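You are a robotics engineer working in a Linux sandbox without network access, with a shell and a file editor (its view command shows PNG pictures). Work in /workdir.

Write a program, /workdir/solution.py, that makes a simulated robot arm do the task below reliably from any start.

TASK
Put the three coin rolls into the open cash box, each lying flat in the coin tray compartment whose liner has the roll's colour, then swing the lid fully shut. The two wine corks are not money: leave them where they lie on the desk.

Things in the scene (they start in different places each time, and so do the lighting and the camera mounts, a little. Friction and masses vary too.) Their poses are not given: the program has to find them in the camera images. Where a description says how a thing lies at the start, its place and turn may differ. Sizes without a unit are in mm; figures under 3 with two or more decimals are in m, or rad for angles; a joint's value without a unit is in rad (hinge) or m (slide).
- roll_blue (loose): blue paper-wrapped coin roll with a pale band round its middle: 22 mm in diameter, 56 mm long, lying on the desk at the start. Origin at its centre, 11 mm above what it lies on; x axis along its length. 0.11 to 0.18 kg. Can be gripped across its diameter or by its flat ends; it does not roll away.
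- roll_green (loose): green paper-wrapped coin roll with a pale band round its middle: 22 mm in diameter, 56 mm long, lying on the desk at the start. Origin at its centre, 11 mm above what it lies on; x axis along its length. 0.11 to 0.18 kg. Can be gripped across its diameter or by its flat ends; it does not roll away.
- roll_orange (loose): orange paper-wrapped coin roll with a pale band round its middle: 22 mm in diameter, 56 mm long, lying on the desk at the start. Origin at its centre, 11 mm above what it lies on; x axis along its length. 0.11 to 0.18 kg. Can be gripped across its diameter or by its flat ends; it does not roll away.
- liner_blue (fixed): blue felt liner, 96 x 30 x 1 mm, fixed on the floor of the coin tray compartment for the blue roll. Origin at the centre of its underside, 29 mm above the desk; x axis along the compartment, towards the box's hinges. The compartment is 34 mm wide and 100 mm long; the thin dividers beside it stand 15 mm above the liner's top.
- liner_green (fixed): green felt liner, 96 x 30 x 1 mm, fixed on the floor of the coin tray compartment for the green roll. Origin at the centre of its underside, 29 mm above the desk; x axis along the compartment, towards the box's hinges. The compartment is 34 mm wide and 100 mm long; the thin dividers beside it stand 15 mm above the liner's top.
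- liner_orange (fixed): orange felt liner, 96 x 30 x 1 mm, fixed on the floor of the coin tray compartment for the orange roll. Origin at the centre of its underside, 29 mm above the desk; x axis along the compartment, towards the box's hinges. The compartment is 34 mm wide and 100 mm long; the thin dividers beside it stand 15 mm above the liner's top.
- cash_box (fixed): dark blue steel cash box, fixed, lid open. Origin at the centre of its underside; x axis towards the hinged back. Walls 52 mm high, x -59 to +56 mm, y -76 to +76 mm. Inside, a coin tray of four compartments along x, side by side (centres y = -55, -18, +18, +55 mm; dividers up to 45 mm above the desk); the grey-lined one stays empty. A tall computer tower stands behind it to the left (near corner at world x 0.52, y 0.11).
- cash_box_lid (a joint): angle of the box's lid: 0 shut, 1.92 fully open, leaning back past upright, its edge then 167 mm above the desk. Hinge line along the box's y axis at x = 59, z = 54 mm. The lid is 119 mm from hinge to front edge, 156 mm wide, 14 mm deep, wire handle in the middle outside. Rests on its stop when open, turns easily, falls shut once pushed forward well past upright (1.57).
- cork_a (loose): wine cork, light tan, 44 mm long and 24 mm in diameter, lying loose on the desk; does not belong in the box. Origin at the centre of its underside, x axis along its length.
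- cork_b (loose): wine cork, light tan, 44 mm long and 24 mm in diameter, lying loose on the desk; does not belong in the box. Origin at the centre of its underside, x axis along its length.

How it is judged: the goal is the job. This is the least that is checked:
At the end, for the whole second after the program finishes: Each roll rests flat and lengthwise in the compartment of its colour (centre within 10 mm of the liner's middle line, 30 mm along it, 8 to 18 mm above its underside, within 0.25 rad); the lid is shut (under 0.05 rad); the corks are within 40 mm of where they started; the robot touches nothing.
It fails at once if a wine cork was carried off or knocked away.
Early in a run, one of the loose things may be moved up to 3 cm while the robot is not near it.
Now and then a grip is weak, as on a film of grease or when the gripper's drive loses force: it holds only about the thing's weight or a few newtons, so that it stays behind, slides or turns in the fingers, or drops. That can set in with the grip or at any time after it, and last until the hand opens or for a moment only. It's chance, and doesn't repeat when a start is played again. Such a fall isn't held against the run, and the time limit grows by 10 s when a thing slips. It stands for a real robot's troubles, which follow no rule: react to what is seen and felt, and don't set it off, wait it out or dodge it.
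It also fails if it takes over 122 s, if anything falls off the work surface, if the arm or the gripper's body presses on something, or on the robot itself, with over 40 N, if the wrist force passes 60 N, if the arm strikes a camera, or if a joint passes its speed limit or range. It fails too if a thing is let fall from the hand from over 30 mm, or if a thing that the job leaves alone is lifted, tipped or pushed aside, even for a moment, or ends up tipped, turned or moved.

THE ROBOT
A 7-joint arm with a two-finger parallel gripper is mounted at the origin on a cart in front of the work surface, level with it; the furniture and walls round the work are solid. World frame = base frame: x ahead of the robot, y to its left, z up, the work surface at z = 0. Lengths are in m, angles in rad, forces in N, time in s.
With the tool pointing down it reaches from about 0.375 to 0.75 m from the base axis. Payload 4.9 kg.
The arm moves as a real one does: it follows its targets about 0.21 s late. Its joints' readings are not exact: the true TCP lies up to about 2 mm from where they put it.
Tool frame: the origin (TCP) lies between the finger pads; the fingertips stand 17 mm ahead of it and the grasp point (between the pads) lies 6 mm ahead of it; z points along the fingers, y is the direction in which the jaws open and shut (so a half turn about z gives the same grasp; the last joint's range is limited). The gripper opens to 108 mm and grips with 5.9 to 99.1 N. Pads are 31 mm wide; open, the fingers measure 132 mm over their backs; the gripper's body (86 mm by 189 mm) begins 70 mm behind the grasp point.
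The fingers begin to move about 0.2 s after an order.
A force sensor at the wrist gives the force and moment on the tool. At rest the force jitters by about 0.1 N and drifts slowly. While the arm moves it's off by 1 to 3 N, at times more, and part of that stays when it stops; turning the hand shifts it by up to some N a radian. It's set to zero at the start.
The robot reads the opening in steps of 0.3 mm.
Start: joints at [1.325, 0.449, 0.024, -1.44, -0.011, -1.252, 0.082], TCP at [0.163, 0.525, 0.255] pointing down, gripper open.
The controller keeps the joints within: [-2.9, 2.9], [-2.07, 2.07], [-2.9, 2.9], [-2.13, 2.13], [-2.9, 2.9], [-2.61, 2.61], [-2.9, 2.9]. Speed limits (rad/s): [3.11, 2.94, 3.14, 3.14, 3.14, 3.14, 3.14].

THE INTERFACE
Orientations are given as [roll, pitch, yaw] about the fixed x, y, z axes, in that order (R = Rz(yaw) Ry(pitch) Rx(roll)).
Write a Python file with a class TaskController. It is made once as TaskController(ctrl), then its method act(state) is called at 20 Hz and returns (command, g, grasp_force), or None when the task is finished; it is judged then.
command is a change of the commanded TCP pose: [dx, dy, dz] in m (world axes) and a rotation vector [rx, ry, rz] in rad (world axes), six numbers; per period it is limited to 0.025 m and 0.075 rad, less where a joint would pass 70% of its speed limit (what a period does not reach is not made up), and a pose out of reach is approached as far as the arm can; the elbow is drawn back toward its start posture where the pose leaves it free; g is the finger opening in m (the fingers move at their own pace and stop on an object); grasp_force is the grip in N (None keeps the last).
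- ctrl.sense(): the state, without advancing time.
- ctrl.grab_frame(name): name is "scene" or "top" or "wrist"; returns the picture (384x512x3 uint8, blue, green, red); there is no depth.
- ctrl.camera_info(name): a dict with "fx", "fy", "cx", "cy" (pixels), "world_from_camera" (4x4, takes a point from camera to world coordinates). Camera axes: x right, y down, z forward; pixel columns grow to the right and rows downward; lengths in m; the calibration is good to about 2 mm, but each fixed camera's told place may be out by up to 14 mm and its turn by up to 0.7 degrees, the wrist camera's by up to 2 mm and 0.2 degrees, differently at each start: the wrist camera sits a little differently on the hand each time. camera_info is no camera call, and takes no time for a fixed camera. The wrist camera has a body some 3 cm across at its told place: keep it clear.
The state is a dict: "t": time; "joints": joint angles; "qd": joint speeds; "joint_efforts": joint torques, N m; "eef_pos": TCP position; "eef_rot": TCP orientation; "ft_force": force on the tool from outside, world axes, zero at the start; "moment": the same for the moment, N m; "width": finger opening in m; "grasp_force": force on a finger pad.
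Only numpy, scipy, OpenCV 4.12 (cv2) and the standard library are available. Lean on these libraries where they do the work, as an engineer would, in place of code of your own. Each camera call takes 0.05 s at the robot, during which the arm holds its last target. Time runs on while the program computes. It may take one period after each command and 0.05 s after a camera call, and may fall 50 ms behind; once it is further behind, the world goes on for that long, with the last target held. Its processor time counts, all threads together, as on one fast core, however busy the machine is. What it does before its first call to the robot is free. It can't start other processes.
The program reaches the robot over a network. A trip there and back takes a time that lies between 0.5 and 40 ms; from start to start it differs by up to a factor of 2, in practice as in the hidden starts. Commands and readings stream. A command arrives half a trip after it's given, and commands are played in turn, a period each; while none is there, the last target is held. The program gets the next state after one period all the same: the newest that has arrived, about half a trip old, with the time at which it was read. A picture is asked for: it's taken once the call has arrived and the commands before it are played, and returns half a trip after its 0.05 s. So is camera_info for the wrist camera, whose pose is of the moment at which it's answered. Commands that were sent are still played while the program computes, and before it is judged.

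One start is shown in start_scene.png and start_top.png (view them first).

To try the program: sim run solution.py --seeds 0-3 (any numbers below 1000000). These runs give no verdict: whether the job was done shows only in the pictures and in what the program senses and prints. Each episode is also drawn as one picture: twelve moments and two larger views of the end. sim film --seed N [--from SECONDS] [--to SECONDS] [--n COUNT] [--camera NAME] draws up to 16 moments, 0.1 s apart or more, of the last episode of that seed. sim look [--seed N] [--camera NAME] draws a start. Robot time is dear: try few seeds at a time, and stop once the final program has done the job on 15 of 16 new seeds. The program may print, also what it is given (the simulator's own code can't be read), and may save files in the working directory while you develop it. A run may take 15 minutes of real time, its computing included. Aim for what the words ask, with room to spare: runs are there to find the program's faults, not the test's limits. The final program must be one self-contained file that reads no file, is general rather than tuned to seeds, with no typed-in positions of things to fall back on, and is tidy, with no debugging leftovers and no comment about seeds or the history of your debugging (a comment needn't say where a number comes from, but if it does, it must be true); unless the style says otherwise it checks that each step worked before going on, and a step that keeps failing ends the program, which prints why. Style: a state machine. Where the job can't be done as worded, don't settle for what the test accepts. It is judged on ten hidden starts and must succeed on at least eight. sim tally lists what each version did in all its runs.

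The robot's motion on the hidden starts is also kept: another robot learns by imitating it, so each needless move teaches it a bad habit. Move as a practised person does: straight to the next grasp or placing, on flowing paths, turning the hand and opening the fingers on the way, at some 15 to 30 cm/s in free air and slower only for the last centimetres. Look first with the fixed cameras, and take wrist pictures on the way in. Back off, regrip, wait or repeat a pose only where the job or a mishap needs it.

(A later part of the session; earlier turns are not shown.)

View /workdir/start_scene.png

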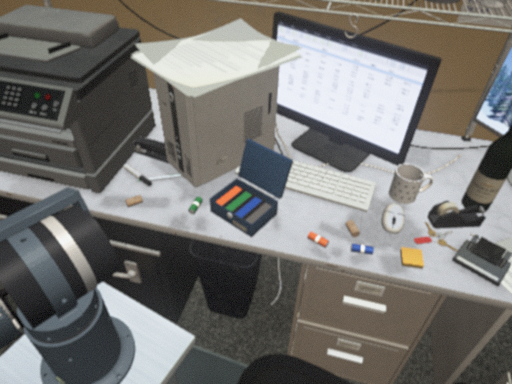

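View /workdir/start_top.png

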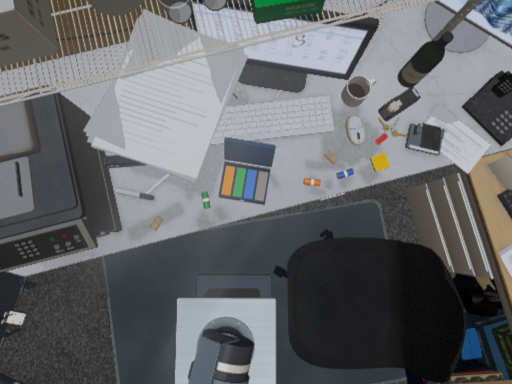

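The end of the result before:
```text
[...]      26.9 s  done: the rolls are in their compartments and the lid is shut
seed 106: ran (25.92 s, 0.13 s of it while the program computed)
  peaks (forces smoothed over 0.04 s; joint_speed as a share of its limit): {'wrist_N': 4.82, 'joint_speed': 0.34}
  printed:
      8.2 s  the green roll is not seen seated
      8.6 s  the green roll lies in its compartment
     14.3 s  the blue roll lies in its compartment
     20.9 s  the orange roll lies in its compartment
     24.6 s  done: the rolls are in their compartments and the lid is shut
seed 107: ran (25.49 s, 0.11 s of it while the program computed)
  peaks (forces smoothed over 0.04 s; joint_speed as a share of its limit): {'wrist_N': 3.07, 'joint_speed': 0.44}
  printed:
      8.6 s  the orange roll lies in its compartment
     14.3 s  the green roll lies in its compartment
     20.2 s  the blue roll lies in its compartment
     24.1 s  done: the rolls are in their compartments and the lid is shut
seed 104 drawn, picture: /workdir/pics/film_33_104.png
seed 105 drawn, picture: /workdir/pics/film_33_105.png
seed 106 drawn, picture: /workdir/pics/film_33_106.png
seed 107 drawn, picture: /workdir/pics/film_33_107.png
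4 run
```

```bash
cd /workdir; sim film --seed 106 --from 7.9 --to 8.6 --n 8 --camera wrist; sim film --seed 100 --from 20.2 --to 20.5 --n 2 --camera wrist; python3 -c "
import cv2,glob
for f in glob.glob('pics/part*10?.png'):print(f,cv2.imread(f).shape)"; cp pics/part_*_106.png a.png
```

View /workdir/a.png

```text
picture: /workdir/pics/part_2_106.png
picture: /workdir/pics/part_3_100.png
pics/part_3_100.png (450, 1200, 3)
pics/part_2_106.png (900, 1200, 3)
```

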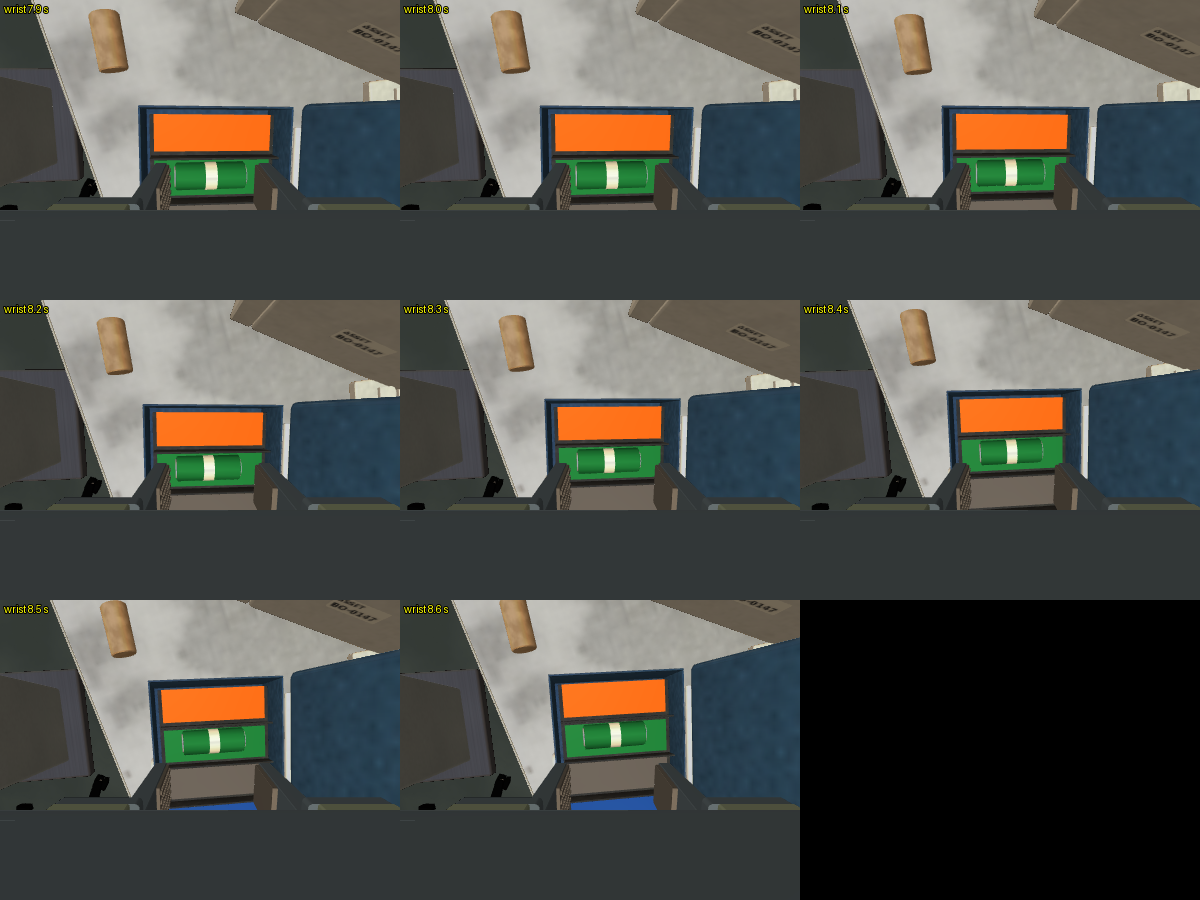

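```bash
cd /workdir; sim run solution.py --seeds 108-111 | tee d/f3.txt; if [ $(grep -c 'done:' d/f3.txt) = 4 ]; then sim run solution.py --seeds 112-115 | tee d/f4.txt; fi
```

```text
seed 108: ran (22.48 s, 0.11 s of it while the program computed)
  peaks (forces smoothed over 0.04 s; joint_speed as a share of its limit): {'wrist_N': 4.64, 'joint_speed': 0.45}
  printed:
      6.9 s  the green roll lies in its compartment
     12.0 s  the orange roll lies in its compartment
     17.6 s  the blue roll lies in its compartment
     21.1 s  done: the rolls are in their compartments and the lid is shut
seed 109: ran (22.66 s, 0.1 s of it while the program computed)
  peaks (forces smoothed over 0.04 s; joint_speed as a share of its limit): {'wrist_N': 9.89, 'joint_speed': 0.44}
  printed:
      7.2 s  the green roll lies in its compartment
     12.0 s  the blue roll lies in its compartment
     17.8 s  the orange roll lies in its compartment
     21.3 s  done: the rolls are in their compartments and the lid is shut
seed 110: ran (26.72 s, 0.17 s of it while the program computed)
  peaks (forces smoothed over 0.04 s; joint_speed as a share of its limit): {'wrist_N': 13.41, 'joint_speed': 0.42}
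  printed:
      6.7 s  the green roll lies in its compartment
     12.4 s  the blue roll lies in its compartment
     21.8 s  the orange roll lies in its compartment
     25.4 s  done: the rolls are in their compartments and the lid is shut
seed 111: ran (22.37 s, 0.12 s of it while the program computed)
  peaks (forces smoothed over 0.04 s; joint_speed as a share of its limit): {'wrist_N': 2.94, 'joint_speed': 0.43}
  printed:
      7.0 s  the green roll lies in its compartment
     12.2 s  the blue roll lies in its compartment
     17.5 s  the orange roll lies in its compartment
     21.0 s  done: the rolls are in their compartments and the lid is shut
seed 108 drawn, picture: /workdir/pics/film_37_108.png
seed 109 drawn, picture: /workdir/pics/film_37_109.png
seed 110 drawn, picture: /workdir/pics/film_37_110.png
seed 111 drawn, picture: /workdir/pics/film_37_111.png
4 run
seed 112: ran (23.05 s, 0.46 s of it while the program computed)
  peaks (forces smoothed over 0.04 s; joint_speed as a share of its limit): {'wrist_N': 12.22, 'joint_speed': 0.4}
  printed:
      7.2 s  the green roll lies in its compartment
     13.7 s  the orange roll lies in its compartment
     18.1 s  the blue roll lies in its compartment
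     21.7 s  done: the rolls are in their compartments and the lid is shut
seed 113: ran (22.78 s, 0.14 s of it while the program computed)
  peaks (forces smoothed over 0.04 s; joint_speed as a share of its limit): {'wrist_N': 6.22, 'joint_speed': 0.57}
  printed:
      7.0 s  the orange roll lies in its compartment
     12.7 s  the blue roll lies in its compartment
     17.9 s  the green roll lies in its compartment
     21.4 s  done: the rolls are in their compartments and the lid is shut
seed 114: ran (22.87 s, 0.09 s of it while the program computed)
  peaks (forces smoothed over 0.04 s; joint_speed as a share of its limit): {'wrist_N': 7.32, 'joint_speed': 0.39}
  printed:
      7.5 s  the orange roll lies in its compartment
     12.6 s  the blue roll lies in its compartment
     18.0 s  the green roll lies in its compartment
     21.5 s  done: the rolls are in their compartments and the lid is shut
seed 115: ran (22.54 s, 0.07 s of it while the program computed)
  peaks (forces smoothed over 0.04 s; joint_speed as a share of its limit): {'wrist_N': 10.24, 'joint_speed': 0.41}
  printed:
      7.3 s  the green roll lies in its compartment
     11.7 s  the orange roll lies in its compartment
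     17.6 s  the blue roll lies in its compartment
     21.2 s  done: the rolls are in their compartments and the lid is shut
seed 112 drawn, picture: /workdir/pics/film_41_112.png
seed 113 drawn, picture: /workdir/pics/film_41_113.png
seed 114 drawn, picture: /workdir/pics/film_41_114.png
seed 115 drawn, picture: /workdir/pics/film_41_115.png
4 run
```

```bash
cd /workdir; python3 - <<'E'
import re,subprocess,cv2,glob,numpy as np
txt=''.join(open(f'd/f{i}.txt').read() for i in (1,2,3,4));A=[];B=[]
for s,t in re.findall(r'seed (\d+): ran.*?([\d.]+) s  done',txt,re.S):
    t=float(t)-1.9
    f=subprocess.run(f'sim film --seed {s} --from {t:.1f} --to {t+.1:.1f} --n 2 --camera scene',shell=True,capture_output=True,text=True).stdout.split()[-1]
    im=cv2.resize(cv2.imread(f)[180:300,220:370],None,fx=3,fy=3,interpolation=cv2.INTER_CUBIC);cv2.putText(im,s,(5,20),0,.7,(0,255,255),2);A.append(im)
    F=cv2.imread(glob.glob(f'pics/film_*_{s}.png')[0]);z=lambda i:cv2.resize(i,(450,150),interpolation=cv2.INTER_CUBIC)
    im=np.hstack([np.vstack([z(F[95:160,55:250]),z(F[545:610,955:1150])]),cv2.resize(F[675:1000,60:540],(440,300))]);cv2.putText(im,s,(5,20),0,.7,(0,255,255),2);B.append(cv2.resize(im,None,fx=.72,fy=.72))
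cv2.imwrite('a.png',np.vstack([np.hstack(A[i:i+4]) for i in range(0,16,4)]));B+=[B[0]*0]*2
cv2.imwrite('b.png',np.vstack([np.hstack(B[i:i+3]) for i in range(0,18,3)]))
E
sim film --seed 110 --from 12.5 --to 22 --n 16 --camera scene; cp $(ls -t pics/part_*_110.png | head -1) m.png; sim tally
```

View /workdir/a.png

View /workdir/b.png

View /workdir/m.png

```text
picture: /workdir/pics/part_20_110.png
version 1, probe.py: 4 runs, on seeds 0-3; peak wrist force 0 N, highest fall 0 mm, largest shift of a thing to be left alone 0 mm
version 2, probe2.py: 1 runs, on seeds 0; peak wrist force 1 N, highest fall 0 mm, largest shift of a thing to be left alone 0 mm
version 3, dev.py: 1 runs, on seeds 0; peak wrist force 61 N, highest fall 0 mm, largest shift of a thing to be left alone 0 mm
version 4, dev.py: 1 runs, on seeds 0; peak wrist force 10 N, highest fall 4 mm, largest shift of a thing to be left alone 0 mm
version 5, dev.py: 3 runs, on seeds 5,12,15; peak wrist force 9 N, highest fall 7 mm, largest shift of a thing to be left alone 0 mm
version 6, dev.py: 6 runs, on seeds 1-2,7-8,10,13; peak wrist force 25 N, highest fall 10 mm, largest shift of a thing to be left alone 0 mm
version 7, dev.py: 2 runs, on seeds 7-8; peak wrist force 10 N, highest fall 9 mm, largest shift of a thing to be left alone 0 mm
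version 8, devdrop.py: 1 runs, on seeds 10; peak wrist force 9 N, highest fall 17 mm, largest shift of a thing to be left alone 0 mm
version 9, devdrop.py: 2 runs, on seeds 3-4; peak wrist force 9 N, highest fall 658 mm, largest shift of a thing to be left alone 0 mm
version 10, dev.py: 4 runs, on seeds 3,7-8,41; peak wrist force 12 N, highest fall 9 mm, largest shift of a thing to be left alone 0 mm
version 11, solution.py as it stands: 16 runs, on seeds 100-115; peak wrist force 13 N, highest fall 9 mm, largest shift of a thing to be left alone 0 mm
```

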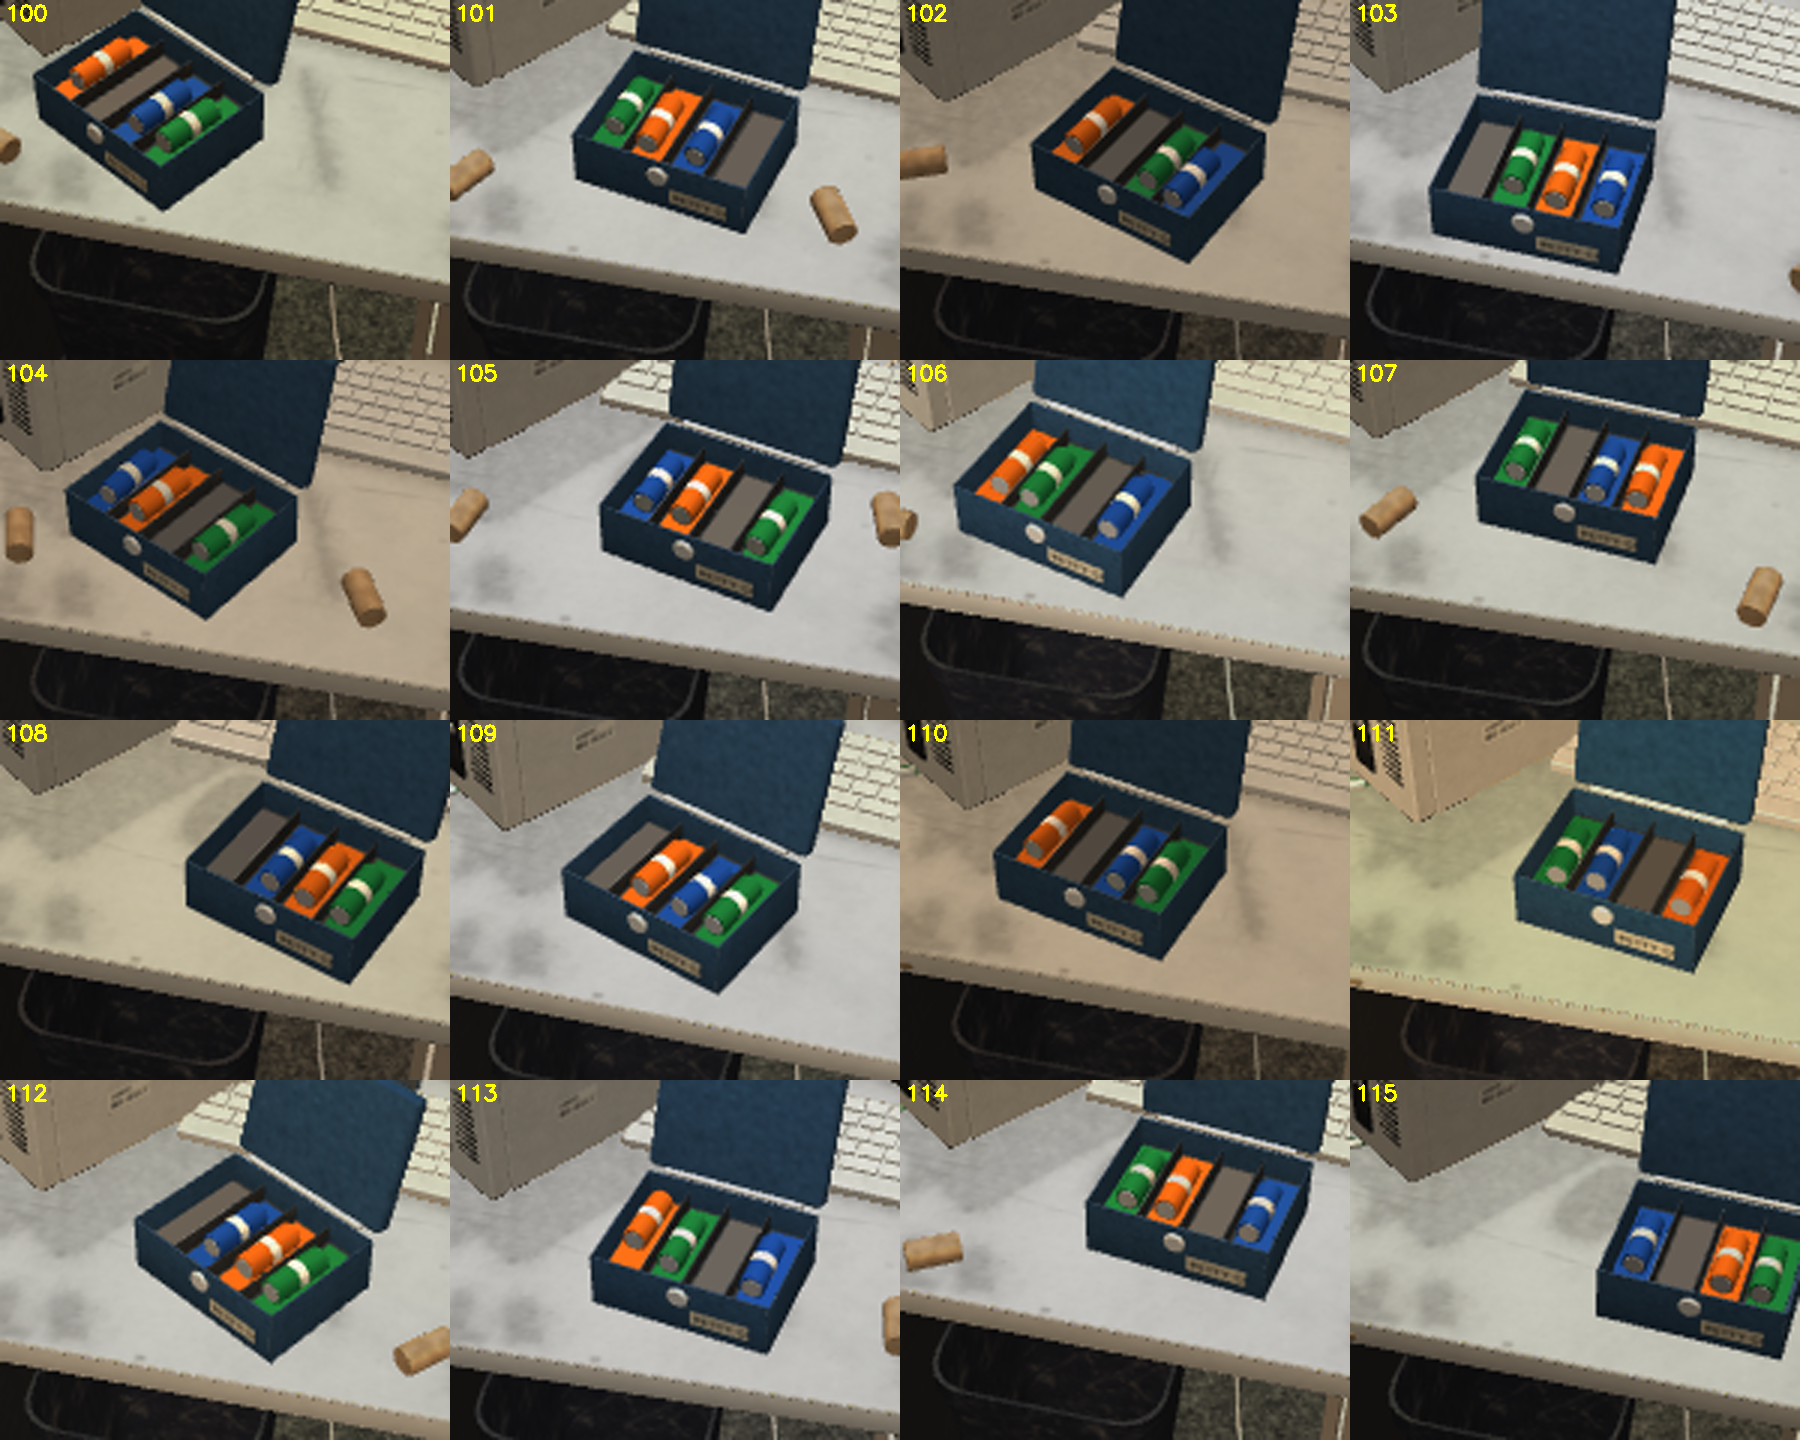

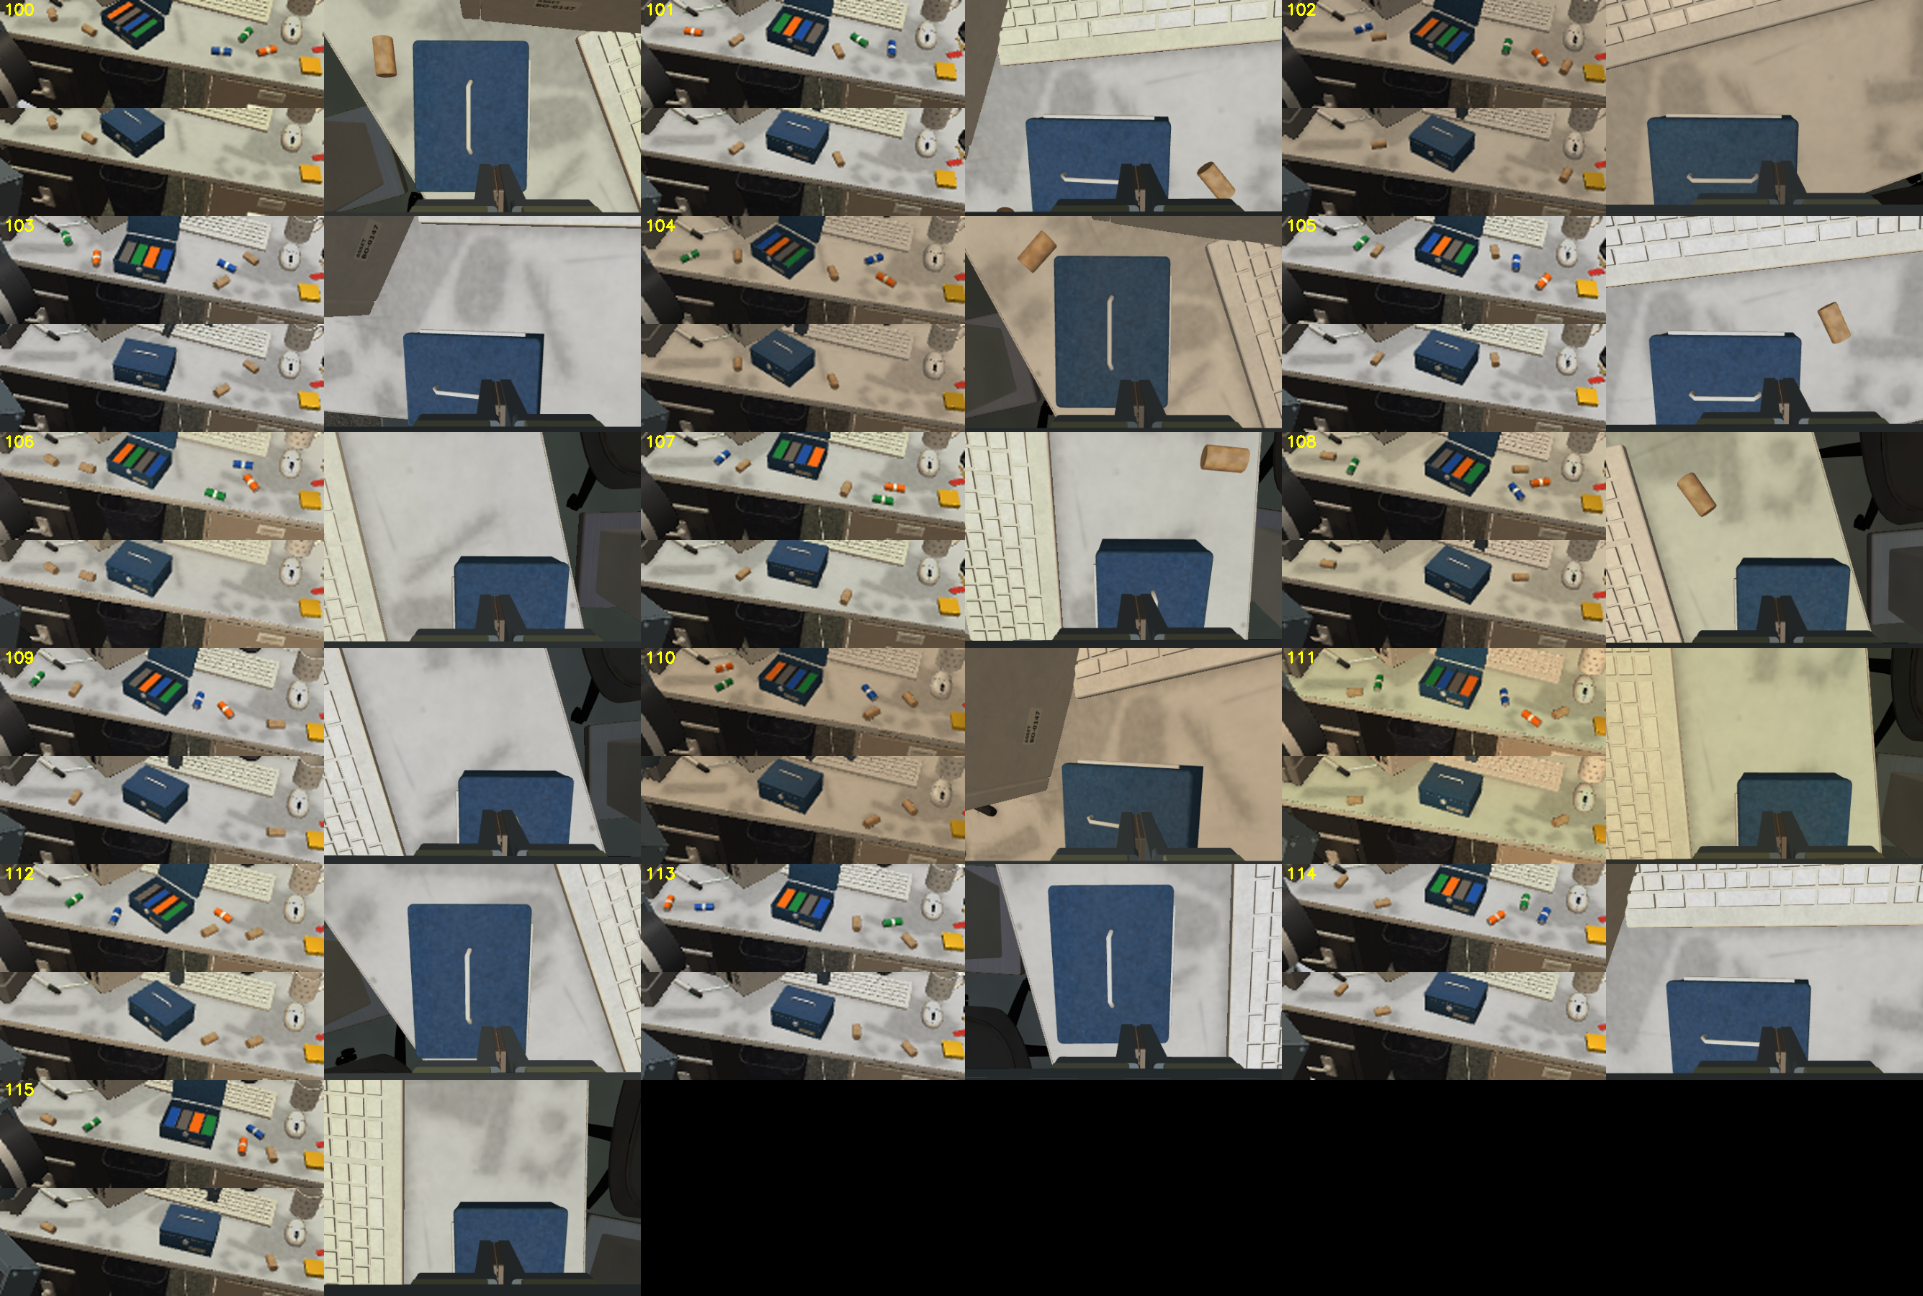

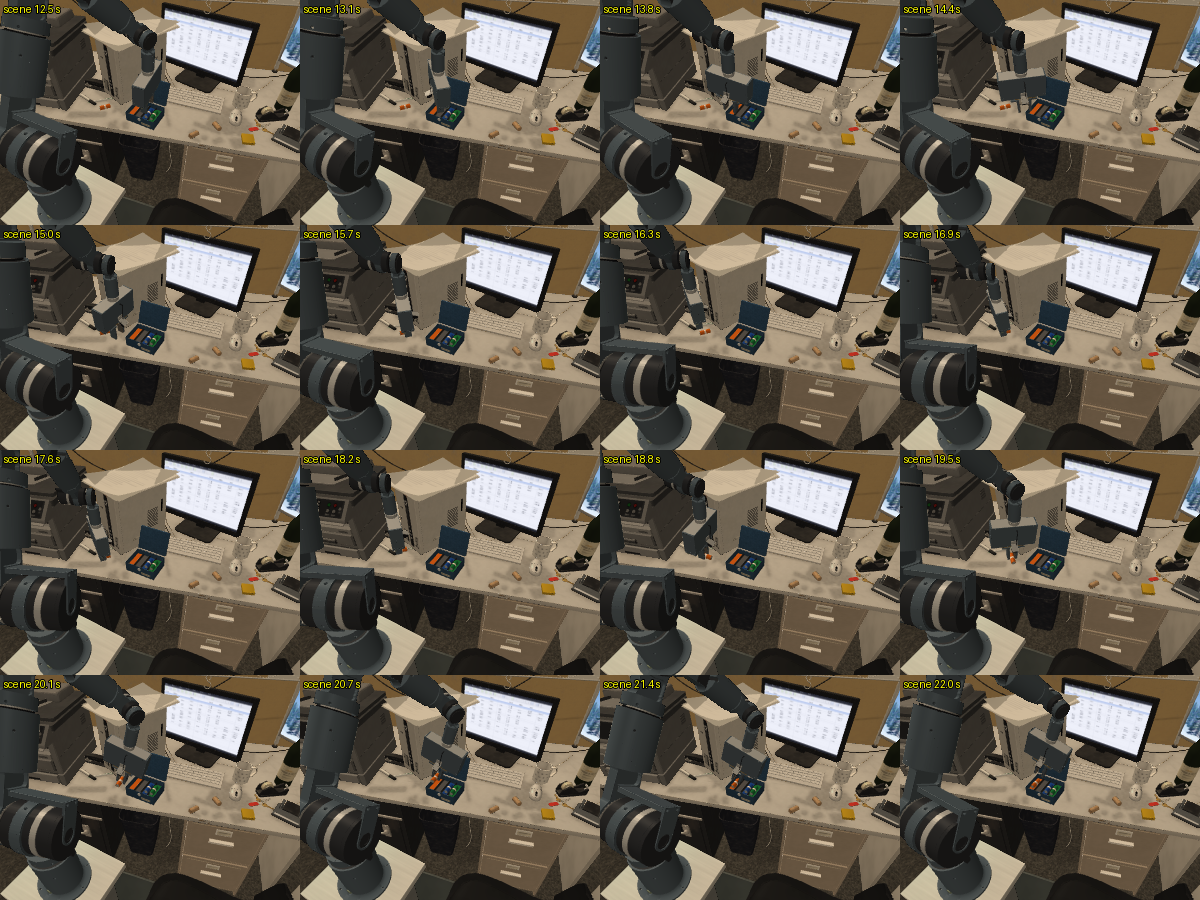

